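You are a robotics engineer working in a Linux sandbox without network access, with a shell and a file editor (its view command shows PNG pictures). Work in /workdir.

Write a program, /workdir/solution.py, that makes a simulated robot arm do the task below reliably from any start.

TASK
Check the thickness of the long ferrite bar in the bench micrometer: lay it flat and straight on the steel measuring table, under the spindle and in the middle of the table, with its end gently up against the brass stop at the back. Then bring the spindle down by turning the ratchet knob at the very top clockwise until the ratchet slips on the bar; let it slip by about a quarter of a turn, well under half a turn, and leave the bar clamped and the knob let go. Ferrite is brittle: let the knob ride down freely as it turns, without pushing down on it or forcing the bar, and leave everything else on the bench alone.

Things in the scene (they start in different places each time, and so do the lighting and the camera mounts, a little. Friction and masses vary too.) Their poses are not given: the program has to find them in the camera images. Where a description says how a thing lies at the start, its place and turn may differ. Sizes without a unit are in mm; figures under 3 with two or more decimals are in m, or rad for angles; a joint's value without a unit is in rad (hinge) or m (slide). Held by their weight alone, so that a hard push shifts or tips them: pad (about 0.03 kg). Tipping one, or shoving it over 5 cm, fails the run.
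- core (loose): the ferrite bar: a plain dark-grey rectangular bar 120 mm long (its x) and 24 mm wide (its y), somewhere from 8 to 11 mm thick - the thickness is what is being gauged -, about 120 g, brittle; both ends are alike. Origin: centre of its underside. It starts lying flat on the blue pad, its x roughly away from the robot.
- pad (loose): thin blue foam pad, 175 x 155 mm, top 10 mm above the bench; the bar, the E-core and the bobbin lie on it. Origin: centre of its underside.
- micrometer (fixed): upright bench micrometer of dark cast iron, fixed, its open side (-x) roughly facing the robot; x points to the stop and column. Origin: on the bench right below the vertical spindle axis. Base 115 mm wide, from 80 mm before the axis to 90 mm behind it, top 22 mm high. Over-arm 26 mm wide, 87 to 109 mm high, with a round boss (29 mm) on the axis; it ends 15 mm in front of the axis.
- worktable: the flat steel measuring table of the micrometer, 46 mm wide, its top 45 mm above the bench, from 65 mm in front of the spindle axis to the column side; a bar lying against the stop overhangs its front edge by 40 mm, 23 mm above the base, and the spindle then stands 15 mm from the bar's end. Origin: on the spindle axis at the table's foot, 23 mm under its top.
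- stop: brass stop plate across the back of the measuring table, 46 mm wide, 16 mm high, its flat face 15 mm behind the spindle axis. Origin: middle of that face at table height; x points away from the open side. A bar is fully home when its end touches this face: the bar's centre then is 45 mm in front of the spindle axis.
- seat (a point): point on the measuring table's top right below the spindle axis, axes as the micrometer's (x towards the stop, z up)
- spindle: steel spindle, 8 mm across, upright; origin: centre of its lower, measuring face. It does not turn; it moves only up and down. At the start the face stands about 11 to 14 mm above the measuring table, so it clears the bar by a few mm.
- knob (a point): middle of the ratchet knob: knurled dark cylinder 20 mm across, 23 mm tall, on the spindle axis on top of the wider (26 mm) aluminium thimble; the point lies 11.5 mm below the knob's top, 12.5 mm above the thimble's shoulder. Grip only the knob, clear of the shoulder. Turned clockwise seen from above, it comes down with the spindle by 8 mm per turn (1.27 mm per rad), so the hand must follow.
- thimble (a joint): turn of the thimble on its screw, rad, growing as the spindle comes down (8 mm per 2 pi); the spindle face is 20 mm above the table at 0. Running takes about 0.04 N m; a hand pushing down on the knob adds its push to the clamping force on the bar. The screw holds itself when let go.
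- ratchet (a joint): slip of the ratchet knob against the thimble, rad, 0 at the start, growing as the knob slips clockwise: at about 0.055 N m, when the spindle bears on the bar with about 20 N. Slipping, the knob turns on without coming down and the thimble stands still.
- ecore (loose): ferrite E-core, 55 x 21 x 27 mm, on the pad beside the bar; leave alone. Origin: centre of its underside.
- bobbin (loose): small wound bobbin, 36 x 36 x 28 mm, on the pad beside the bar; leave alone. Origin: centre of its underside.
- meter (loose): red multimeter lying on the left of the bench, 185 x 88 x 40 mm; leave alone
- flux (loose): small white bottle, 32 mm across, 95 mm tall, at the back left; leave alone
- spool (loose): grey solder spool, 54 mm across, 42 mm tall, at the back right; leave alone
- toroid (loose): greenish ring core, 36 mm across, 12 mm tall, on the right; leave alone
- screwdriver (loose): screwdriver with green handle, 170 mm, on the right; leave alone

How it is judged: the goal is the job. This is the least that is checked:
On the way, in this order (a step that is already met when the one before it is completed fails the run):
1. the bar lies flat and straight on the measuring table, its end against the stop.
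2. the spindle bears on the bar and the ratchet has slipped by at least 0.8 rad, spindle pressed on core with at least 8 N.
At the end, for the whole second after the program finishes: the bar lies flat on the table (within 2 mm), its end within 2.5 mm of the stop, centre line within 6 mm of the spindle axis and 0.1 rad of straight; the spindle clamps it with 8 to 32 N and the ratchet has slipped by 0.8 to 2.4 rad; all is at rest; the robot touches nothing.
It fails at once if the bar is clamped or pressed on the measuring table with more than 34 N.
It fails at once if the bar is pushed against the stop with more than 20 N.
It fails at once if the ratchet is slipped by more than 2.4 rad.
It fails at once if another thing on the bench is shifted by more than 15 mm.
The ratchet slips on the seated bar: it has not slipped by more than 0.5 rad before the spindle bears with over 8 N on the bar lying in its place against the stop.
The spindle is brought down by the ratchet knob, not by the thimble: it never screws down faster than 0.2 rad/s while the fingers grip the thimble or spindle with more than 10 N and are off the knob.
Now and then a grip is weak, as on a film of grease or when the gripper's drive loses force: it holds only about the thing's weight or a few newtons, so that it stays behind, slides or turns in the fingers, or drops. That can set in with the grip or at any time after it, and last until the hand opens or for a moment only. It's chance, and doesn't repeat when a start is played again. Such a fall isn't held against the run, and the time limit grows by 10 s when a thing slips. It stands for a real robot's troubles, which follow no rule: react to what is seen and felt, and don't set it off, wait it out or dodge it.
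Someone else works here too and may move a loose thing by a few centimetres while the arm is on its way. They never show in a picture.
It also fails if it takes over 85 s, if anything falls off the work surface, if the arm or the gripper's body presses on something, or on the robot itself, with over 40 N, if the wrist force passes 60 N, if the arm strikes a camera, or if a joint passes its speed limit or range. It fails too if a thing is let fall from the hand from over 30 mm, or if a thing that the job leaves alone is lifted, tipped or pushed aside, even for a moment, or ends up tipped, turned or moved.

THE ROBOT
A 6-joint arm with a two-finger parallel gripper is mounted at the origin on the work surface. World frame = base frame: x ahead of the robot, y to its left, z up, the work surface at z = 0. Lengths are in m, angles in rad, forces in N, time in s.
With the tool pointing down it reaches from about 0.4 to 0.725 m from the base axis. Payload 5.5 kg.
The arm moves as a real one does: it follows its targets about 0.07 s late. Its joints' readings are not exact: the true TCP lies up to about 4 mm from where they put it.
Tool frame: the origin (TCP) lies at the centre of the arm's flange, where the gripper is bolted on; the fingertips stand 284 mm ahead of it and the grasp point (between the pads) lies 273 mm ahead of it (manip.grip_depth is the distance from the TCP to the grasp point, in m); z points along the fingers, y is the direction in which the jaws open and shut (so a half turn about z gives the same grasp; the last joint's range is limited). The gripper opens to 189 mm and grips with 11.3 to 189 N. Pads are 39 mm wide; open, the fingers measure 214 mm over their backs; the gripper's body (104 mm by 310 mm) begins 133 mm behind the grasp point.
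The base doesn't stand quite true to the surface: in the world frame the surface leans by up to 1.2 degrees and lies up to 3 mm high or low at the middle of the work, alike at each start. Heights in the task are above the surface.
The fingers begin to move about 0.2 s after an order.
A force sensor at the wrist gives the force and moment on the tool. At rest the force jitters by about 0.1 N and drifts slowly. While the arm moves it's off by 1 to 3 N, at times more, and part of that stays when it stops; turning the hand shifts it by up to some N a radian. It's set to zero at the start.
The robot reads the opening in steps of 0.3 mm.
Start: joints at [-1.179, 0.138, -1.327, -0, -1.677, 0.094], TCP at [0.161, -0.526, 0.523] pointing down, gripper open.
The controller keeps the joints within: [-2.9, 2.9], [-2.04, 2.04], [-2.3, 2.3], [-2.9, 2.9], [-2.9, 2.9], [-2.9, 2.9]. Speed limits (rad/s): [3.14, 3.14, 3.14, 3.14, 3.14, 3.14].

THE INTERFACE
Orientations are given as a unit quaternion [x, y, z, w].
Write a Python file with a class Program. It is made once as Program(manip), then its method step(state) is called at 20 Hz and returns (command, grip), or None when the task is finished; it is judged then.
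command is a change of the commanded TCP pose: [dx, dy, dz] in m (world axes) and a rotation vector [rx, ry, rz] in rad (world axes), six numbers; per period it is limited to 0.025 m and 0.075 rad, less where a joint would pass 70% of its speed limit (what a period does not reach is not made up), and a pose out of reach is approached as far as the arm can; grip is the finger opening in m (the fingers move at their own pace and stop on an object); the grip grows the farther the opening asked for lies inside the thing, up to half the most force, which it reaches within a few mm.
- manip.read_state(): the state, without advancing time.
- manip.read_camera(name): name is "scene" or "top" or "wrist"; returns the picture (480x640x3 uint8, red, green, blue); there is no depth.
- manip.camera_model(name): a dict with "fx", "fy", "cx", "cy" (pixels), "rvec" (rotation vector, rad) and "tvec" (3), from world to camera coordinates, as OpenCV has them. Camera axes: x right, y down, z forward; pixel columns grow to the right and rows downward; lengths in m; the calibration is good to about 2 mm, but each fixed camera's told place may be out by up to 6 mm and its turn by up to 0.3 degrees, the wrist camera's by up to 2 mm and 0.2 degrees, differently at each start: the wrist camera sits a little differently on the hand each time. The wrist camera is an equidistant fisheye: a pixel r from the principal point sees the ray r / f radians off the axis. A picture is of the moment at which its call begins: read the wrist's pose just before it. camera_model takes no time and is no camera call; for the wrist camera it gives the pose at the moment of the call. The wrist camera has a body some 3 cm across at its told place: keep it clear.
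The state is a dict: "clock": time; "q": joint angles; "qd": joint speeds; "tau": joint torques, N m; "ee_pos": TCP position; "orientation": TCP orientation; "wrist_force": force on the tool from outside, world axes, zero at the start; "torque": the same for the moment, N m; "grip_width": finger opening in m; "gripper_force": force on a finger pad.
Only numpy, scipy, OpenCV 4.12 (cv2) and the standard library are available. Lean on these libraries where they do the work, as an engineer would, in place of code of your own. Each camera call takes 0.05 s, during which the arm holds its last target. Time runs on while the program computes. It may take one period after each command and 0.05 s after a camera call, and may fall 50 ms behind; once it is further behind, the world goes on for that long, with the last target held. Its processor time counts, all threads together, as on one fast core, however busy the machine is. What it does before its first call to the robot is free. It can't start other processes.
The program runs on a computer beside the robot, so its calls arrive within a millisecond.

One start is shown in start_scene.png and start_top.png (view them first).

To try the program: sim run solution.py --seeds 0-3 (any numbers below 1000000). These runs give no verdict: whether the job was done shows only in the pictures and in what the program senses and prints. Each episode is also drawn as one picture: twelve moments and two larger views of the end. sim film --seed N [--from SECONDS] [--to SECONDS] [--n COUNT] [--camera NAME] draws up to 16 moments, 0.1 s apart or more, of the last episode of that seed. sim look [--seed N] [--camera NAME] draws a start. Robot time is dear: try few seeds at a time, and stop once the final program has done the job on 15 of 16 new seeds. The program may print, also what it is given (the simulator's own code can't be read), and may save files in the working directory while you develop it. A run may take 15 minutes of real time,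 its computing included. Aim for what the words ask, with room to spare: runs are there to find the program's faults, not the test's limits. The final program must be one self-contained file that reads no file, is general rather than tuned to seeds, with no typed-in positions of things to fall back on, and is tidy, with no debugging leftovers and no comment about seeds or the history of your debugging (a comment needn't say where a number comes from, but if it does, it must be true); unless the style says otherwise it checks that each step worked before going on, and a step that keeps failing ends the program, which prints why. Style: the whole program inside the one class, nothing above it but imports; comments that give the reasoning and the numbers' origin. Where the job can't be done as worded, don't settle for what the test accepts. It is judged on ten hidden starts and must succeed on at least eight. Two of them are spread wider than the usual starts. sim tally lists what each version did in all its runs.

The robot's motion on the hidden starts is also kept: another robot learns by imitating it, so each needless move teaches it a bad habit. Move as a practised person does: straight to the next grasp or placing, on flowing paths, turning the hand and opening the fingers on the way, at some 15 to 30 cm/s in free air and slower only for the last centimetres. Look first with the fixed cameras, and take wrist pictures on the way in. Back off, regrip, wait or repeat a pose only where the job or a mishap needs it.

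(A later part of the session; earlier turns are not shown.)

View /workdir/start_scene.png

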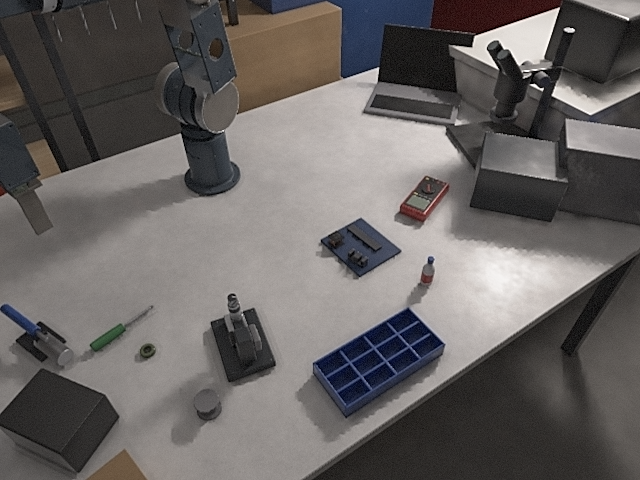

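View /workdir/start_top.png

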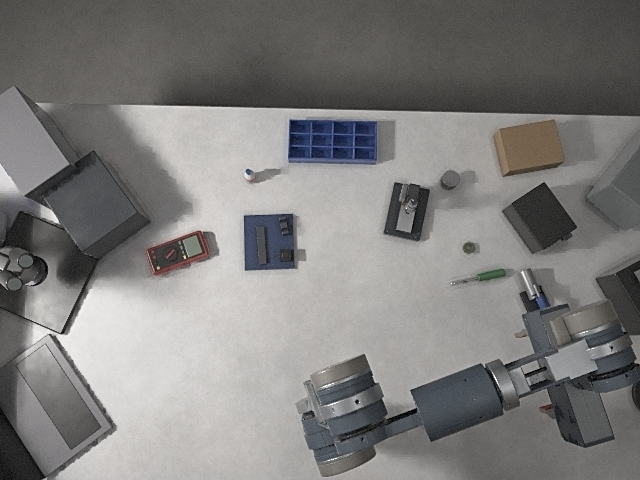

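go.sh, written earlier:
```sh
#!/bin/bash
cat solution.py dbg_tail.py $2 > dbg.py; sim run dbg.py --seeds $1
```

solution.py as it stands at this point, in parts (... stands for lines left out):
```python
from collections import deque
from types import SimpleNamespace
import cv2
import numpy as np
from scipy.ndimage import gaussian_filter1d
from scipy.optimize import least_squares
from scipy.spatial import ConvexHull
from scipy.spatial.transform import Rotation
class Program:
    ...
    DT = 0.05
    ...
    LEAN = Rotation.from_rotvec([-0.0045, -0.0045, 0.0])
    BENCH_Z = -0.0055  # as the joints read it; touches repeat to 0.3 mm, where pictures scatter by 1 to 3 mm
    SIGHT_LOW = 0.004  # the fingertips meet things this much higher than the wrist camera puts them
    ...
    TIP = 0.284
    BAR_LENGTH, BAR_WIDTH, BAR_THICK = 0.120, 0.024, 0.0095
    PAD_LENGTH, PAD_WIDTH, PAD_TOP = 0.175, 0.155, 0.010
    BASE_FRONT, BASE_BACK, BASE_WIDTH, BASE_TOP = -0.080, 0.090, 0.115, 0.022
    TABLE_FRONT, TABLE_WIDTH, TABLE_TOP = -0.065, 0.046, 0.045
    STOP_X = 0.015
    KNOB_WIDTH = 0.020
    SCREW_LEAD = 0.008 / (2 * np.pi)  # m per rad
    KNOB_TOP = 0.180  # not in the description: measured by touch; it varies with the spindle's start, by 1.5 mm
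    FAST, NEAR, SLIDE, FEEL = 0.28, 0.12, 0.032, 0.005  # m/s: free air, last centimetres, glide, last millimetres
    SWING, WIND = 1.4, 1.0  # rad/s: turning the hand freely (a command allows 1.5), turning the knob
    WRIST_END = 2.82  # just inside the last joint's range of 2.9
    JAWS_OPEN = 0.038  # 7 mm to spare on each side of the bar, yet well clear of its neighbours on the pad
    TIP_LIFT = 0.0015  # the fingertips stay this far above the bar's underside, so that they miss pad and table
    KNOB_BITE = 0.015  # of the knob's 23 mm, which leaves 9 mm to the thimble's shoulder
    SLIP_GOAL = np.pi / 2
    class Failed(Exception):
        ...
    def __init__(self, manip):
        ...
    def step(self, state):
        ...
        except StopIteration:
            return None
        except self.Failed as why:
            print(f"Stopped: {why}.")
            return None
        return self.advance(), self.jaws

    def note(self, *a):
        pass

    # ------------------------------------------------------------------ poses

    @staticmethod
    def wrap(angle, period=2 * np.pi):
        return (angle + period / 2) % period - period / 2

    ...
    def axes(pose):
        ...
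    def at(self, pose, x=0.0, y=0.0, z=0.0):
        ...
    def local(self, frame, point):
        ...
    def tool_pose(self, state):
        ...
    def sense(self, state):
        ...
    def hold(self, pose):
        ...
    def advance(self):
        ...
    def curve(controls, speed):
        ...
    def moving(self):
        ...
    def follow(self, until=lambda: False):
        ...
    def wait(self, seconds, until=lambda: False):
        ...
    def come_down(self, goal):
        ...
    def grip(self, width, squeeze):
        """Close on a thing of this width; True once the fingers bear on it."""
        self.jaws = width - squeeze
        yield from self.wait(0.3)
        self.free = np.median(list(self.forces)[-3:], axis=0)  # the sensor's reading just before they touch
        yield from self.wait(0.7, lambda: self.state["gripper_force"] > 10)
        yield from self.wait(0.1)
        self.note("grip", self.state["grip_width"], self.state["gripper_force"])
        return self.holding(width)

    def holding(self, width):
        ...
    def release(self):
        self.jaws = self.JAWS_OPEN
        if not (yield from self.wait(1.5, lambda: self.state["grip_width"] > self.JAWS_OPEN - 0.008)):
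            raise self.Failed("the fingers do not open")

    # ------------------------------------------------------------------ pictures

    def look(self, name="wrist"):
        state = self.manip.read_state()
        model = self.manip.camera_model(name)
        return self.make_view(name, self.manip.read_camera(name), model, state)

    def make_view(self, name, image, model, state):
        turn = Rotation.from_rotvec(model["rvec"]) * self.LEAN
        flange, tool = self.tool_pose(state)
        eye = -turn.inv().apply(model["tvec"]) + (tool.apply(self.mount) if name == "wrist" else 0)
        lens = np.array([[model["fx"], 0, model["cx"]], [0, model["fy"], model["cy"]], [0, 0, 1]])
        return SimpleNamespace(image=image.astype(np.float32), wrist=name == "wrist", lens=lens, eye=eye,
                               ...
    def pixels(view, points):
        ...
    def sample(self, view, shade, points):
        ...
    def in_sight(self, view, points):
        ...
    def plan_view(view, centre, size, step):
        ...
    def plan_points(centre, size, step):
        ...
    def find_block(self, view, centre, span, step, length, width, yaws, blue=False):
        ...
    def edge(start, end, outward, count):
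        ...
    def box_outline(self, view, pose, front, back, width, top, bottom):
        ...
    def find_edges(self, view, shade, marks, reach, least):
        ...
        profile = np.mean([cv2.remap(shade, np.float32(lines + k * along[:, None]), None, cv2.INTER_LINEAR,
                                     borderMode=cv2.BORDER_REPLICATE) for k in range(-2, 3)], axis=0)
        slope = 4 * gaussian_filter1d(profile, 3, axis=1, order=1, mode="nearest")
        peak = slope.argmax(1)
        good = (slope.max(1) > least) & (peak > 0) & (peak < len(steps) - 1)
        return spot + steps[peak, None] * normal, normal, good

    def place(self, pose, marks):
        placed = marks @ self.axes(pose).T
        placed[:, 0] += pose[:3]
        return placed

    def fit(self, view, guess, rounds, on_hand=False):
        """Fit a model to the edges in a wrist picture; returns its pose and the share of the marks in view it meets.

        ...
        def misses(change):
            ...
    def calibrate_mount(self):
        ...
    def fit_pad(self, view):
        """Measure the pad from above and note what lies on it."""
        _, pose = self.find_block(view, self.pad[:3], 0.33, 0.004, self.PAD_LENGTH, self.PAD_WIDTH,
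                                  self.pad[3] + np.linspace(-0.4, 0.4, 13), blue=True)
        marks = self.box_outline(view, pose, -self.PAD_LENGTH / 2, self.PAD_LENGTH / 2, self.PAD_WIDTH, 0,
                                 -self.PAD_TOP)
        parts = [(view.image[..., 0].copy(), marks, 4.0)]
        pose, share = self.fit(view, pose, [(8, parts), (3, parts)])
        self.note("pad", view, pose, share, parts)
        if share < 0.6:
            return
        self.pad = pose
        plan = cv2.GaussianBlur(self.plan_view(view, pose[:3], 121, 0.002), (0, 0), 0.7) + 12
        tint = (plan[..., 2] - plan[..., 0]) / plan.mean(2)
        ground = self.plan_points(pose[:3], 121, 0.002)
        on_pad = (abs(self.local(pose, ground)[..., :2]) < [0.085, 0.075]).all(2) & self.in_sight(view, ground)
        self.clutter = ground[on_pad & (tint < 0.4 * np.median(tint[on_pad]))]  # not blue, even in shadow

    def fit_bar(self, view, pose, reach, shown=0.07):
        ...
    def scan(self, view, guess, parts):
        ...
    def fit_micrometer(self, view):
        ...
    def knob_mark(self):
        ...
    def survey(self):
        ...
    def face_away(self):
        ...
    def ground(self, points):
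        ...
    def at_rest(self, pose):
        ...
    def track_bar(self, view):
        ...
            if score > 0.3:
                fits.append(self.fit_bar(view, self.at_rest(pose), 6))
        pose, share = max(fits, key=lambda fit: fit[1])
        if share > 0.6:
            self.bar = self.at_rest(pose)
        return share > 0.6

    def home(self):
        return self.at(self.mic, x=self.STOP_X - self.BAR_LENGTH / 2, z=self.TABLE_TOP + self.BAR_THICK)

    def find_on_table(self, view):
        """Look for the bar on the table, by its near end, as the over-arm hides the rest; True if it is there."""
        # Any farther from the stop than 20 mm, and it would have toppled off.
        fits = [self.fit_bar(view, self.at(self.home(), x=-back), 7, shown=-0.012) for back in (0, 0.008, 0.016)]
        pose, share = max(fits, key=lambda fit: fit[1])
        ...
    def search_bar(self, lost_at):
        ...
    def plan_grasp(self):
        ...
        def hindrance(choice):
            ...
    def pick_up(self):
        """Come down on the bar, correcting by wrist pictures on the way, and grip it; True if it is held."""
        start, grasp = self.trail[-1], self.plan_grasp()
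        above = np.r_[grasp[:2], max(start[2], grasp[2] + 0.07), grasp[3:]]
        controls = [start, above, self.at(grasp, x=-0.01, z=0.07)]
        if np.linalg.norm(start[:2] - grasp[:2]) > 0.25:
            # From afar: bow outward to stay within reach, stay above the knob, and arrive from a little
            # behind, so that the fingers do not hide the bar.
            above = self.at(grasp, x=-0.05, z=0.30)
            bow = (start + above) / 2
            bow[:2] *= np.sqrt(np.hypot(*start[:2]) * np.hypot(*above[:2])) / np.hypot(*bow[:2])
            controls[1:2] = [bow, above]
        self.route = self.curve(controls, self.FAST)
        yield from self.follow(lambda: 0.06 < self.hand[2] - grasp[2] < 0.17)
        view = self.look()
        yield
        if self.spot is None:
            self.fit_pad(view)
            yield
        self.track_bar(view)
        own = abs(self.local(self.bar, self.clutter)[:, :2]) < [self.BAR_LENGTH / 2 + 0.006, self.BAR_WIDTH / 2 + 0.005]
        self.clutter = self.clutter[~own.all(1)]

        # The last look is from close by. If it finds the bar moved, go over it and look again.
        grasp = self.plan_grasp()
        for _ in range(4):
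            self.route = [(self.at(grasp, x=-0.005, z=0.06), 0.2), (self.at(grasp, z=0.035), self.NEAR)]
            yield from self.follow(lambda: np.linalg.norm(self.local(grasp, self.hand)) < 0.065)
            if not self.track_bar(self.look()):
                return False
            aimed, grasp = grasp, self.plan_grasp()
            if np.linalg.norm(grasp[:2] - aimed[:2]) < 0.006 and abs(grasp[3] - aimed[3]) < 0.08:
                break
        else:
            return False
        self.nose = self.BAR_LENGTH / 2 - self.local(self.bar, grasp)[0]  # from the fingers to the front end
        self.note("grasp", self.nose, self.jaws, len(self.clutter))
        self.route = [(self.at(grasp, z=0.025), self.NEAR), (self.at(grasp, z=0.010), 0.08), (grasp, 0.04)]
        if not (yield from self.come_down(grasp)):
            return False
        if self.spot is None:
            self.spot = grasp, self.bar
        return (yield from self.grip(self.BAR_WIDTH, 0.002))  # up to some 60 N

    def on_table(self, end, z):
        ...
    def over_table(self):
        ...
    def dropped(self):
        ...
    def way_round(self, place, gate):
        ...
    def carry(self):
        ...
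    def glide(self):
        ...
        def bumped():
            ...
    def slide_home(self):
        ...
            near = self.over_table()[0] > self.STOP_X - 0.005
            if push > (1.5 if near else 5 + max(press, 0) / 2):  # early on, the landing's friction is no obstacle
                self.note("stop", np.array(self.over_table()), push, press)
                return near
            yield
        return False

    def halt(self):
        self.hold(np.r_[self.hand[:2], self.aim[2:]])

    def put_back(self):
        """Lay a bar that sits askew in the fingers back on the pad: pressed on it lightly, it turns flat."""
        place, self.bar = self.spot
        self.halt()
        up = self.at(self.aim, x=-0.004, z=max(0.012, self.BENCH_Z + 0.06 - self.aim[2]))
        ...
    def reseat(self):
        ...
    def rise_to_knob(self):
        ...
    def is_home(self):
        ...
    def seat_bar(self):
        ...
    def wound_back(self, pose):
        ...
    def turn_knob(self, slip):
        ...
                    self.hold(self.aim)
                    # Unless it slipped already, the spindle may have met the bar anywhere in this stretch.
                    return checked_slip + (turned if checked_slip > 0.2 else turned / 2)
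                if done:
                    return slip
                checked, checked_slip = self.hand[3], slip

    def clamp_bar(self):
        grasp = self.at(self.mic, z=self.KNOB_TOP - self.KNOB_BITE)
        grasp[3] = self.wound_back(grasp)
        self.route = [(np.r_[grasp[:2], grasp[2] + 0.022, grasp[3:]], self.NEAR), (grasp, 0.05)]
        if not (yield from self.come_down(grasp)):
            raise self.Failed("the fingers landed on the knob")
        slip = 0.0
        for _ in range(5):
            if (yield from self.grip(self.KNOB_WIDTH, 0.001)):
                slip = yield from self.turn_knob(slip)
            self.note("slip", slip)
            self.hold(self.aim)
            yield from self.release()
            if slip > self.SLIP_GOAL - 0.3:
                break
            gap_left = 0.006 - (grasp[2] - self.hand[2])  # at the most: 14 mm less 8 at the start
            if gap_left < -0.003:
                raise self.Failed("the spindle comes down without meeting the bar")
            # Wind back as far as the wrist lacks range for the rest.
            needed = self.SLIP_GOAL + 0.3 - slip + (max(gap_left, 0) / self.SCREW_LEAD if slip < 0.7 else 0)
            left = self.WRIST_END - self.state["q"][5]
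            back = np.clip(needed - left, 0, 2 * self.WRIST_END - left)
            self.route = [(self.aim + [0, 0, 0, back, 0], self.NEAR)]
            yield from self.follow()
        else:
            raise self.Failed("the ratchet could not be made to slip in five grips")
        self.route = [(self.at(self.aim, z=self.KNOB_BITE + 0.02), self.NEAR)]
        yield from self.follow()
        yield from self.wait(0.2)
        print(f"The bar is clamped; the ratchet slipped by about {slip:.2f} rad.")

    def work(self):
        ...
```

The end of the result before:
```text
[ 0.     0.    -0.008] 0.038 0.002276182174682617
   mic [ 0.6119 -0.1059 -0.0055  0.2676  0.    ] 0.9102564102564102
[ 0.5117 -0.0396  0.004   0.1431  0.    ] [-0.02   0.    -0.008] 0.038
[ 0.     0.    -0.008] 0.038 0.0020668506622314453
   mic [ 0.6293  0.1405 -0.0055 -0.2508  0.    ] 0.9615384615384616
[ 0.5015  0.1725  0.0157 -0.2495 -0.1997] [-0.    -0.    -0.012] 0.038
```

```bash
cd /workdir && rm -f d/*; ./go.sh 1,0 tail_both.py > out.txt; grep -v " mark \| turn " out.txt
```

```text
seed 1: ran (26.32 s, 0.12 s of it while the program computed)
  peaks (forces smoothed over 0.04 s; joint_speed as a share of its limit): {'wrist_N': 7.96, 'joint_speed': 0.45}
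  printed:
    0.00 mount 0 [ 0.1646 -0.526   0.2354 -1.273   0.0065] 0.9545
    0.00 survey 0.8221 [ 0.6086 -0.0883 -0.0055  0.2492  0.    ] 0.8002 [0.6497 0.125  0.0045 0.0392 0.    ] 0.6025 [ 0.6579  0.1524  0.014  -0.0816  0.    ]
    INJ mid
    3.52 pad 2 [0.654  0.1101 0.0045 0.0436 0.    ] 0.98
    3.57 bar 2 [ 0.6616  0.1506  0.014  -0.0901  0.    ] 0.2222
    3.57 track 0.8045 [ 0.6608  0.1381  0.014  -0.0816  0.    ]
    3.57 bar 2 [ 0.66    0.1381  0.014  -0.0885  0.    ] 0.9531
    3.97 bar 3 [ 0.6594  0.138   0.014  -0.0878  0.    ] 1.0
    3.97 grasp 0.06 0.038 751
    5.22 grip 0.0233 62.4583
    The bar is not in the fingers: looking for it.
    INJ fire 6.1667
    6.32 bar 4 [ 0.6541  0.136   0.014  -0.0868  0.    ] 0.9844
    6.62 bar 5 [ 0.654   0.1357  0.014  -0.0841  0.    ] 1.0
    6.62 grasp 0.06 0.038 751
    7.92 grip 0.0233 62.4243
    9.27 mic 6 [ 0.6119 -0.105  -0.0055  0.2722  0.    ] 0.8205
    9.67 mic 7 [ 0.6122 -0.1044 -0.0055  0.2692  0.    ] 0.9848
    10.97 landed [-0.025   0.0004] [-1.4167 -0.252   5.763 ]
    12.92 stop [0.0142 0.0012] 2.162 0.7447
    15.47 mic 8 [ 0.6135 -0.105  -0.0055  0.2698  0.    ] 1.0
    15.47 bar 8 [ 0.57   -0.1177  0.049   0.2725  0.    ] 0.9643
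    15.47 bar 8 [ 0.5699 -0.1178  0.049   0.2737  0.    ] 0.9286
    15.47 bar 8 [ 0.559  -0.1205  0.049   0.2841  0.    ] 0.8929
    15.47 seated -0.0004 -0.0006 0.0027
    16.82 grip 0.0196 22.2983
    21.57 slip 1.5918
    The bar is clamped; the ratchet slipped by about 1.59 rad.
    24.97 closeup 14 [ 0.6135 -0.105  -0.0055  0.2698  0.    ]
    d/r16850_30129.pkl
seed 0: ran (26.77 s, 0.12 s of it while the program computed)
  peaks (forces smoothed over 0.04 s; joint_speed as a share of its limit): {'wrist_N': 7.88, 'joint_speed': 0.46}
  printed:
    0.00 mount 0 [ 0.1627 -0.526   0.2359 -1.273   0.0065] 0.9091
    0.00 survey 0.8597 [ 0.5476  0.2444 -0.0055 -0.3108  0.    ] 0.8108 [ 0.5128 -0.0613  0.0045  0.4592  0.    ] 0.7405 [ 0.5074 -0.0376  0.014   0.3884  0.    ]
    INJ stay
    2.67 pad 2 [ 0.5031 -0.0622  0.0045  0.4958  0.    ] 0.9792
    2.73 bar 2 [ 0.5    -0.0405  0.014   0.391   0.    ] 1.0
    3.08 bar 3 [ 0.4978 -0.0419  0.014   0.3943  0.    ] 0.9844
    3.08 grasp 0.06 0.038 603
    4.38 grip 0.0233 62.4859
    INJ fire 4.425
    The bar is not in the fingers: looking for it.
    5.42 bar 4 [ 0.4924 -0.0419  0.014   0.3903  0.    ] 0.9623
    5.72 bar 5 [ 0.4922 -0.0422  0.014   0.3922  0.    ] 1.0
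    5.72 grasp 0.06 0.038 603
    7.03 grip 0.0233 62.3545
    8.47 mic 6 [ 0.5403  0.2409 -0.0055 -0.2878  0.    ] 0.8714
    8.78 mic 7 [ 0.5402  0.2401 -0.0055 -0.2938  0.    ] 1.0
    10.07 landed [-0.0242  0.0003] [-0.9503  0.4702  4.3874]
    11.88 stop [0.0137 0.0011] 3.0434 0.0507
    15.28 mic 8 [ 0.541   0.2399 -0.0055 -0.2935  0.    ] 0.9483
    15.28 bar 8 [ 0.4977  0.2526  0.049  -0.2897  0.    ] 1.0
    15.28 bar 8 [ 0.4977  0.2526  0.049  -0.2891  0.    ] 1.0
    15.28 bar 8 [ 0.4827  0.2572  0.049  -0.2818  0.    ] 0.5357
    15.28 seated -0.0001 -0.0004 0.0038
    16.62 grip 0.0196 22.8015
    22.27 slip 1.5775
    The bar is clamped; the ratchet slipped by about 1.58 rad.
    25.43 closeup 15 [ 0.541   0.2399 -0.0055 -0.2935  0.    ]
    d/r16847_30130.pkl
seed 0 drawn, picture: /workdir/pics/film_56_0.png
seed 1 drawn, picture: /workdir/pics/film_56_1.png
2 run
```

```bash
cd /workdir && python3 -c "
import pickle,numpy as np
np.set_printoptions(precision=4,suppress=True,linewidth=200)
D=pickle.load(open('d/r16850_30129.pkl','rb'))
for l in D['log']:
    if 4.9<l['clock']<6.7 or 7.7<l['clock']<8.4: print(round(l['clock'],2),l['hand'],l['aim'][:3],l['force'].round(1),round(l['grip_width'],4),round(l['gripper_force'],1),l['jaws'])
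"
```

```text
4.92 [ 0.6596  0.138   0.0065 -0.0879 -0.0008] [0.6594 0.138  0.006 ] [ 1.   2.5 -0.2] 0.038 0.0 0.022
4.97 [ 0.6596  0.138   0.0065 -0.0879 -0.0009] [0.6594 0.138  0.006 ] [0.8 2.4 0.1] 0.038 0.0 0.022
5.02 [ 0.6596  0.138   0.0065 -0.0879 -0.0009] [0.6594 0.138  0.006 ] [0.8 2.6 0.2] 0.0314 0.0 0.022
5.07 [ 0.6596  0.138   0.0065 -0.0879 -0.0009] [0.6594 0.138  0.006 ] [0.9 2.2 0.3] 0.0253 0.0 0.022
5.12 [ 0.6596  0.138   0.0065 -0.0879 -0.0009] [0.6594 0.138  0.006 ] [1.  1.8 0.5] 0.0236 51.1 0.022
5.17 [ 0.6596  0.138   0.0065 -0.0879 -0.0009] [0.6594 0.138  0.006 ] [0.8 2.4 0.1] 0.0233 61.7 0.022
5.22 [ 0.6596  0.138   0.0065 -0.0879 -0.0009] [0.6594 0.138  0.0062] [0.8 2.4 0.4] 0.0233 62.5 0.022
5.27 [ 0.6596  0.138   0.0065 -0.0879 -0.0009] [0.6594 0.138  0.0071] [0.7 2.5 0.4] 0.0233 62.5 0.022
5.32 [ 0.6596  0.138   0.0065 -0.0879 -0.0009] [0.6594 0.138  0.0092] [0.9 2.3 0.5] 0.0236 29.7 0.022
5.37 [ 0.6596  0.138   0.0065 -0.0879 -0.0009] [0.6594 0.138  0.013 ] [0.9 2.5 0.5] 0.0239 12.0 0.022
5.42 [ 0.6592  0.1379  0.0065 -0.0879 -0.0001] [0.6593 0.1378 0.0184] [ 3.3  3.1 -0.2] 0.0239 10.8 0.022
5.47 [ 0.6566  0.1371  0.0069 -0.0879  0.005 ] [0.6584 0.1371 0.0253] [-0.5  2.2 -5.1] 0.0239 10.6 0.022
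5.52 [ 0.6544  0.1364  0.0104 -0.0874  0.0091] [0.6563 0.1351 0.0328] [-0.7  3.2 -4.8] 0.0236 10.4 0.022
5.57 [ 0.6537  0.1357  0.0172 -0.086   0.009 ] [0.6525 0.1317 0.0401] [ 3.1  4.  -1.7] 0.0228 0.0 0.038
5.62 [ 0.653   0.1344  0.0258 -0.0828  0.0068] [0.6475 0.1271 0.0463] [ 1.3  4.4 -2.2] 0.0222 0.0 0.038
5.67 [ 0.6527  0.1322  0.0362 -0.0775  0.0016] [0.6423 0.1224 0.0509] [3.4 3.4 0.7] 0.0222 0.0 0.038
5.72 [ 0.6516  0.1291  0.0459 -0.0707 -0.0049] [0.638  0.1185 0.0538] [2.6 3.7 3. ] 0.0219 0.0 0.038
5.77 [ 0.6481  0.1249  0.0525 -0.0634 -0.0076] [0.6354 0.116  0.0551] [0.9 2.7 3. ] 0.0219 0.0 0.038
5.82 [ 0.644   0.1209  0.0564 -0.0571 -0.0081] [0.6342 0.1149 0.0556] [-0.6  1.2  2.4] 0.0285 0.0 0.038
5.87 [ 0.6406  0.1178  0.0582 -0.0528 -0.0075] [0.6342 0.1149 0.0559] [-0.3  0.9  2.1] 0.0346 0.0 0.038
5.92 [ 0.6382  0.1161  0.0584 -0.0506 -0.0062] [0.6352 0.1159 0.0567] [-1.1  1.3  0.4] 0.0369 0.0 0.038
5.97 [ 0.637   0.1155  0.0581 -0.05   -0.0047] [0.6373 0.1183 0.0588] [-0.8  1.9 -1. ] 0.0377 0.0 0.038
6.02 [ 0.6361  0.1153  0.0581 -0.0501 -0.0029] [0.6403 0.1222 0.0621] [0.8 3.1 0.7] 0.0377 0.0 0.038
6.07 [ 0.6353  0.1156  0.0584 -0.0546  0.0012] [0.6437 0.1271 0.0662] [-1.8 -0.8 -2.3] 0.038 0.0 0.038
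6.12 [ 0.6371  0.1182  0.0607 -0.0617  0.0029] [0.6467 0.1319 0.0702] [-0.4  1.2 -1.8] 0.038 0.0 0.038
6.17 [ 0.6403  0.1224  0.0644 -0.0691  0.0027] [0.6486 0.1356 0.0734] [ 1.2  1.6 -0.5] 0.038 0.0 0.038
6.22 [ 0.6435  0.127   0.0683 -0.0764  0.0022] [0.6493 0.1378 0.0752] [1.6 3.9 1.5] 0.038 0.0 0.038
6.32 [ 0.647   0.1328  0.0732 -0.0839  0.0009] [0.6495 0.1386 0.0756] [ 0.7  1.9 -0.6] 0.038 0.0 0.038
6.37 [ 0.6478  0.1347  0.0745 -0.0867  0.0009] [0.6494 0.1386 0.0747] [0.7 3.  0.1] 0.038 0.0 0.038
6.42 [ 0.6484  0.1362  0.0753 -0.0881  0.0004] [0.6495 0.1381 0.0724] [1.1 3.5 1.8] 0.0334 0.0 0.038
6.47 [ 0.6485  0.1368  0.075  -0.0883  0.0007] [0.6498 0.1376 0.0686] [0.2 3.  0.1] 0.0311 0.0 0.038
6.52 [ 0.6484  0.1369  0.0741 -0.0882  0.0015] [0.6503 0.137  0.0635] [-1.3  1.   0.5] 0.0305 0.0 0.038
6.57 [ 0.6505  0.1375  0.0726 -0.0882 -0.0017] [0.651  0.1365 0.0578] [1.6 2.7 3.2] 0.0348 0.0 0.038
6.62 [ 0.6527  0.1382  0.0691 -0.0882 -0.0052] [0.6519 0.1362 0.0521] [1.8 2.8 2.5] 0.0369 0.0 0.038
7.72 [ 0.6542  0.1357  0.0065 -0.0841 -0.0009] [0.654  0.1357 0.006 ] [0.7 2.6 0.4] 0.0314 0.0 0.022
7.77 [ 0.6542  0.1357  0.0065 -0.0841 -0.0009] [0.654  0.1357 0.006 ] [0.7 2.5 0.1] 0.0253 0.0 0.022
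7.82 [ 0.6542  0.1357  0.0065 -0.0841 -0.0009] [0.654  0.1357 0.006 ] [0.7 1.9 0.5] 0.0236 51.0 0.022
7.87 [ 0.6542  0.1357  0.0065 -0.0841 -0.0009] [0.654  0.1357 0.006 ] [0.6 2.4 0.4] 0.0233 61.6 0.022
7.92 [ 0.6542  0.1357  0.0065 -0.0841 -0.0009] [0.654  0.1357 0.0062] [0.5 2.4 0.2] 0.0233 62.4 0.022
7.97 [ 0.6542  0.1357  0.0065 -0.0841 -0.0009] [0.654  0.1357 0.0071] [0.8 2.4 0.2] 0.0233 62.5 0.022
8.02 [ 0.6542  0.1357  0.0065 -0.0841 -0.0009] [0.654  0.1357 0.0092] [0.6 2.4 0.4] 0.0233 62.5 0.022
8.07 [ 0.6542  0.1357  0.0065 -0.0841 -0.0009] [0.654  0.1357 0.013 ] [0.7 2.6 0.2] 0.0233 62.5 0.022
8.12 [ 0.6538  0.1356  0.0065 -0.0841 -0.0001] [0.6539 0.1356 0.0184] [2.9 3.3 0.2] 0.0233 62.5 0.022
8.17 [ 0.6513  0.1349  0.007  -0.0842  0.0049] [0.6531 0.1348 0.0253] [-0.   2.  -5.5] 0.0233 62.5 0.022
8.22 [ 0.649   0.1341  0.0104 -0.0836  0.0092] [0.6509 0.1329 0.0328] [-0.6  3.9 -6.8] 0.0233 62.5 0.022
8.27 [ 0.6483  0.1335  0.0172 -0.0822  0.0092] [0.6469 0.1292 0.0402] [ 0.9  3.4 -3.9] 0.0233 62.5 0.022
8.32 [ 0.6475  0.1321  0.0258 -0.079   0.007 ] [0.6408 0.1235 0.0467] [ 0.5  3.5 -3.9] 0.0233 62.5 0.022
8.37 [ 0.6472  0.1297  0.0364 -0.0731  0.0014] [0.6328 0.1159 0.0519] [3.6 4.8 1.9] 0.0233 62.5 0.022
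```

```bash
cd /workdir && rm -f d/*; ./go.sh 1 tail_both.py > out.txt; grep -v " mark \| turn " out.txt; sim tally | tail -4
```

```text
seed 1: ran (27.62 s, 0.28 s of it while the program computed)
  peaks (forces smoothed over 0.04 s; joint_speed as a share of its limit): {'wrist_N': 7.84, 'joint_speed': 0.45}
  printed:
    0.00 mount 0 [ 0.1646 -0.526   0.2354 -1.273   0.0065] 0.9545
    0.00 survey 0.8221 [ 0.6086 -0.0883 -0.0055  0.2492  0.    ] 0.8002 [0.6497 0.125  0.0045 0.0392 0.    ] 0.6025 [ 0.6579  0.1524  0.014  -0.0816  0.    ]
    INJ mid
    3.48 pad 2 [0.654  0.1101 0.0045 0.0436 0.    ] 0.98
    3.53 bar 2 [ 0.658   0.1531  0.014  -0.021   0.    ] 0.0968
    3.53 track 0.813 [ 0.6608  0.1381  0.014  -0.0816  0.    ]
    3.53 bar 2 [ 0.6598  0.1381  0.014  -0.089   0.    ] 0.9531
    3.93 bar 3 [ 0.6593  0.1379  0.014  -0.0853  0.    ] 1.0
    3.93 grasp 0.06 0.038 747
    5.18 grip 0.0233 62.4831
    INJ fire 6.0833
    The bar is not in the fingers: looking for it.
    7.63 mic 4 [ 0.6119 -0.1062 -0.0055  0.2667  0.    ] 0.9359
    7.63 bar 4 [ 0.5634 -0.11    0.049   0.404   0.    ] 0.3571
    7.63 bar 4 [ 0.5579 -0.1282  0.049   0.1352  0.    ] 0.5714
    7.63 bar 4 [ 0.558  -0.1293  0.049   0.1157  0.    ] 0.4286
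    7.63 bar 4 [ 0.5218 -0.032   0.004   0.1565  0.    ] 1.0
    7.63 bar 4 [ 0.5218 -0.032   0.004   0.1564  0.    ] 1.0
    7.63 bar 4 [ 0.5218 -0.032   0.004   0.1566  0.    ] 1.0
    7.63 bar 4 [ 0.5218 -0.032   0.004   0.1564  0.    ] 1.0
    7.63 bar 4 [ 0.5228 -0.1346  0.004   1.843   0.    ] 0.5938
    7.63 bar 4 [ 0.5228 -0.1345  0.004   1.8393  0.    ] 0.5781
    8.43 bar 5 [ 0.5216 -0.0319  0.004   0.1578  0.    ] 1.0
    8.82 bar 6 [ 0.5208 -0.0318  0.004   0.1578  0.    ] 1.0
    8.82 grasp 0.06 0.038 747
    10.12 grip 0.0233 62.5753
    10.82 mic 7 [ 0.6118 -0.1049 -0.0055  0.2708  0.    ] 0.8333
    11.12 mic 8 [ 0.6122 -0.1044 -0.0055  0.268   0.    ] 1.0
    12.43 landed [-0.0237  0.0003] [-1.7829 -0.5627  9.6461]
    14.22 stop [0.0136 0.0013] 2.0929 0.3296
    16.77 mic 9 [ 0.6134 -0.1051 -0.0055  0.2692  0.    ] 0.9848
    16.77 bar 9 [ 0.57   -0.1178  0.049   0.27    0.    ] 0.9643
    16.77 bar 9 [ 0.57   -0.118   0.049   0.2705  0.    ] 0.9643
    16.77 bar 9 [ 0.5554 -0.1225  0.049   0.2577  0.    ] 0.75
    16.77 seated -0.0003 -0.0007 0.0007
    18.12 grip 0.0196 22.2944
    22.88 slip 1.5806
    The bar is clamped; the ratchet slipped by about 1.58 rad.
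    26.27 closeup 15 [ 0.6134 -0.1051 -0.0055  0.2692  0.    ]
    d/r16902_32643.pkl
seed 1 drawn, picture: /workdir/pics/film_57_1.png
1 run
version 11, dbg.py: 4 runs, on seeds 200,210-212; peak wrist force 8 N, highest fall 0 mm, largest shift of a thing to be left alone 0 mm
version 12, dbg.py: 2 runs, on seeds 1-2; peak wrist force 61 N, highest fall 48 mm, largest shift of a thing to be left alone 1 mm
version 13, dbg.py: 3 runs, on seeds 0-1; peak wrist force 8 N, highest fall 47 mm, largest shift of a thing to be left alone 2 mm
The program as it stands hasn't run.
```

```bash
cd /workdir && cp solution.py solution_dbg.py && python3 - <<'E'
import re
exec(open('ed.py').read())
rep('''    def note(self, *a):
        pass

''','')
s=re.sub(r'^ *self\.note\(.*\)\n','',s,flags=re.M)
assert 'note(' not in s
save()
E
awk 'length>120{print FILENAME": "FNR}' solution.py; python3 -m pyflakes solution.py 2>&1 | head; sed -n 1,130p solution.py; grep -n "^ *self\.[a-z_]* = " solution.py | sed 's/.*self\.\([a-z_]*\) =.*/\1/' | sort -u | tr '\n' ' '
```

```text
from collections import deque
from types import SimpleNamespace

import cv2
import numpy as np
from scipy.ndimage import gaussian_filter1d
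from scipy.optimize import least_squares
from scipy.spatial import ConvexHull
from scipy.spatial.transform import Rotation


class Program:
    """Seats the ferrite bar in the bench micrometer and clamps it by the ratchet knob.

    Everything is reckoned in the bench frame, which is the world frame turned by the bench's lean. A pose is
    [x, y, z, yaw, pitch], pitch being positive nose down. The hand's pose is that of the point between the
    fingertips, the bar's and the pad's that of the middle of their top, the micrometer's that of its origin.

    The job is written as generators that yield once a period. They lay out a route, and step() moves the hand
    along it meanwhile, so the arm keeps going while pictures are worked on.

    The arm's joints have much dry friction (some 24 N m at the elbow). A joint that has to reverse sticks while
    the others go on, which throws the fingertips 2 to 3 mm off their line: against steel that is 30 N and more.
    So no joint reverses in contact: the bar lands on the table in a shallow forward glide, and on the knob the
    hand only ever goes down.
    """

    DT = 0.05

    # The cell, which is alike at each start: calibrated by wrist pictures and by touching the pad and the table.
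    LEAN = Rotation.from_rotvec([-0.0045, -0.0045, 0.0])
    BENCH_Z = -0.0055  # as the joints read it; touches repeat to 0.3 mm, where pictures scatter by 1 to 3 mm
    SIGHT_LOW = 0.004  # the fingertips meet things this much higher than the wrist camera puts them

    # Sizes from the task's description; the bar's thickness is the middle of its range.
    TIP = 0.284
    BAR_LENGTH, BAR_WIDTH, BAR_THICK = 0.120, 0.024, 0.0095
    PAD_LENGTH, PAD_WIDTH, PAD_TOP = 0.175, 0.155, 0.010
    BASE_FRONT, BASE_BACK, BASE_WIDTH, BASE_TOP = -0.080, 0.090, 0.115, 0.022
    TABLE_FRONT, TABLE_WIDTH, TABLE_TOP = -0.065, 0.046, 0.045
    STOP_X = 0.015
    KNOB_WIDTH = 0.020
    SCREW_LEAD = 0.008 / (2 * np.pi)  # m per rad
    KNOB_TOP = 0.180  # not in the description: measured by touch; it varies with the spindle's start, by 1.5 mm

    FAST, NEAR, SLIDE, FEEL = 0.28, 0.12, 0.032, 0.005  # m/s: free air, last centimetres, glide, last millimetres
    SWING, WIND = 1.4, 1.0  # rad/s: turning the hand freely (a command allows 1.5), turning the knob
    WRIST_END = 2.82  # just inside the last joint's range of 2.9
    JAWS_OPEN = 0.038  # 7 mm to spare on each side of the bar, yet well clear of its neighbours on the pad
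    TIP_LIFT = 0.0015  # the fingertips stay this far above the bar's underside, so that they miss pad and table
    KNOB_BITE = 0.015  # of the knob's 23 mm, which leaves 9 mm to the thimble's shoulder
    SLIP_GOAL = np.pi / 2

    class Failed(Exception):
        """A step could not be brought off; the message says why."""

    def __init__(self, manip):
        self.manip = manip
        window = np.hanning(10)[1:-1]  # 0.4 s of smoothing: it rounds corners and ramps the speed up and down
        self.blend = window / window.sum()
        self.mount = np.zeros(3)
        self.mic_sure = False  # whether the last wrist picture of the micrometer bore out its pose
        self.clutter = np.zeros((0, 3))  # points of the things on the pad
        self.forces = deque(maxlen=9)
        self.spot = None  # the hand's and the bar's pose at the first grasp: a place known to be free
        self.sent = None
        self.job = self.work()

    def step(self, state):
        self.sense(state)
        try:
            next(self.job)
        except StopIteration:
            return None
        except self.Failed as why:
            print(f"Stopped: {why}.")
            return None
        return self.advance(), self.jaws

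    # ------------------------------------------------------------------ poses

    @staticmethod
    def wrap(angle, period=2 * np.pi):
        return (angle + period / 2) % period - period / 2

    @staticmethod
    def axes(pose):
        return Rotation.from_euler("yz", [pose[4], pose[3]]).as_matrix()

    def at(self, pose, x=0.0, y=0.0, z=0.0):
        """The pose shifted along its own axes."""
        return np.r_[pose[:3] + self.axes(pose) @ [x, y, z], pose[3:]]

    def local(self, frame, point):
        """Where a point (or a pose's origin) lies in the frame's axes."""
        return (point[..., :3] - frame[:3]) @ self.axes(frame)

    # ------------------------------------------------------------------ motion

    def tool_pose(self, state):
        return self.LEAN.inv().apply(state["ee_pos"]), self.LEAN.inv() * Rotation.from_quat(state["orientation"])

    def sense(self, state):
        self.state = state
        flange, tool = self.tool_pose(state)
        ahead = tool.apply([1, 0, 0])
        by_joints = state["q"][0] - state["q"][5]  # tells on which turn the yaw is
        yaw = by_joints + self.wrap(np.arctan2(ahead[1], ahead[0]) - by_joints)
        self.hand = np.r_[flange + tool.apply([0, 0, self.TIP]), yaw, -np.arcsin(ahead[2])]
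        self.force = self.LEAN.inv().apply(state["wrist_force"])
        self.forces.append(self.force)
        # The sensor's error wanders by some N but contact comes at once, so compare with the last half second.
        self.usual = np.median(self.forces, axis=0)
        self.jolt = self.force - self.usual
        if self.sent is None:
            self.sent = np.array(state["ee_pos"]), Rotation.from_quat(state["orientation"])
            self.jaws = state["grip_width"]
            self.hold(self.hand)

    def hold(self, pose):
        """Drop the route and aim at this pose at once."""
        self.route = []
        self.turn_rate = self.SWING
        self.lift = 0.0  # added to the height unsmoothed, for force control
        self.aim = np.array(pose)
        self.trail = deque([self.aim] * len(self.blend), maxlen=len(self.blend))

    def advance(self):
        """Move a lead point along the route of (pose, speed) legs and aim at the smoothed trail it leaves."""
        lead, left = self.trail[-1], self.DT
aim bar blend clutter force forces free hand jaws job jolt lift manip mic mic_sure mount nose pad route sent spot state trail turn_rate usual
```

```bash
cd /workdir && cat > e5.py <<'E'
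exec(open('ed.py').read())
rep('''    So no joint reverses in contact: the bar lands on the table in a shallow forward glide, and on the knob the
    hand only ever goes down.
''','''    So no joint is made to reverse against the micrometer: the bar lands on the table in a shallow forward glide,
    and on the knob the hand only ever goes down.
''')
between('        self.mount = np.zeros(3)','        self.job = self.work()','''        self.mount = np.zeros(3)  # correction to the wrist camera's told place, in tool axes
        self.mic = self.pad = self.bar = None  # the poses as last seen
        self.mic_sure = False  # whether the last wrist picture of the micrometer bore out its pose
        self.clutter = np.zeros((0, 3))  # points of the things on the pad
        self.spot = None  # the hand's and the bar's pose at the first grasp: a place known to be free
        self.nose = None  # from the fingers to the held bar's front end
        self.forces = deque(maxlen=9)
        self.free = None  # the force sensor's reading just before a contact
        self.sent = None  # the TCP pose last commanded, as commands are changes to it
''')
rep('''        self.free = np.median(list(self.forces)[-3:], axis=0)  # the sensor's reading just before they touch
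''','''        self.free = np.median(list(self.forces)[-3:], axis=0)  # they are about to touch
''')
rep('''[0]  # from the fingers to the front end
''','''[0]
''')
rep('''self.grip(self.BAR_WIDTH, 0.002))  # up to some 60 N''','''self.grip(self.BAR_WIDTH, 0.002))  # 2 mm of squeeze give some 60 N''')
rep('''            if (yield from self.grip(self.KNOB_WIDTH, 0.001)):
''','''            if (yield from self.grip(self.KNOB_WIDTH, 0.001)):  # some 20 N, ample for the ratchet's 0.055 N m
''')
rep('''    def halt(self):
''','''    def halt(self):
        """Stop pushing, by aiming at where the hand is rather than ahead of it, but keep the height."""
''')
rep('''    def clamp_bar(self):
''','''    def clamp_bar(self):
        """Grip the knob and turn it until the ratchet has slipped a quarter turn; one grip does it as a rule."""
''')
rep('''    def sense(self, state):
''','''    def sense(self, state):
        """Take in a period's readings, in the bench frame."""
''')
rep('''    def tool_pose(self, state):
''','''    def tool_pose(self, state):
        """The flange's place and turn in the bench frame."""
''')
rep('''    def place(self, pose, marks):
''','''    def place(self, pose, marks):
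        """A model's marks when it has this pose."""
''')
rep('''    def home(self):
''','''    def home(self):
        """The bar's pose when it lies against the stop."""
''')
rep('''    def look(self, name="wrist"):
        state = self.manip.read_state()
        model = self.manip.camera_model(name)
        return self.make_view(name, self.manip.read_camera(name), model, state)

    def make_view(self, name, image, model, state):
''','''    def look(self, name="wrist"):
        """Take a picture; returns it with the camera's and the hand's pose at that moment."""
        state = self.manip.read_state()
        model = self.manip.camera_model(name)
        image = self.manip.read_camera(name)
''')
rep("Measure the pad from above and note what lies on it.","Measure the pad from above and mark what lies on it.")
rep("# well clear","# well clear") if False else None
save()
E
python3 e5.py; awk 'length>120{print FILENAME": "FNR}' solution.py; grep -n -i "seed\|debug\|todo" solution.py; sim run solution.py --seeds 300-303
```

```text
seed 300: ran (23.48 s, 0.13 s of it while the program computed)
  peaks (forces smoothed over 0.04 s; joint_speed as a share of its limit): {'wrist_N': 7.9, 'joint_speed': 0.45}
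  printed:
    The bar is clamped; the ratchet slipped by about 1.56 rad.
seed 301: ran (23.31 s, 0.11 s of it while the program computed)
  peaks (forces smoothed over 0.04 s; joint_speed as a share of its limit): {'wrist_N': 7.88, 'joint_speed': 0.44}
  printed:
    The bar is clamped; the ratchet slipped by about 1.61 rad.
seed 302: ran (21.28 s, 0.13 s of it while the program computed)
  peaks (forces smoothed over 0.04 s; joint_speed as a share of its limit): {'wrist_N': 8.45, 'joint_speed': 0.44}
  printed:
    The bar is clamped; the ratchet slipped by about 1.59 rad.
seed 303: ran (22.68 s, 0.13 s of it while the program computed)
  peaks (forces smoothed over 0.04 s; joint_speed as a share of its limit): {'wrist_N': 8.19, 'joint_speed': 0.44}
  printed:
    The bar is clamped; the ratchet slipped by about 1.56 rad.
seed 300 drawn, picture: /workdir/pics/film_61_300.png
seed 301 drawn, picture: /workdir/pics/film_61_301.png
seed 302 drawn, picture: /workdir/pics/film_61_302.png
seed 303 drawn, picture: /workdir/pics/film_61_303.png
4 run
```

View /workdir/pics/film_61_300.png

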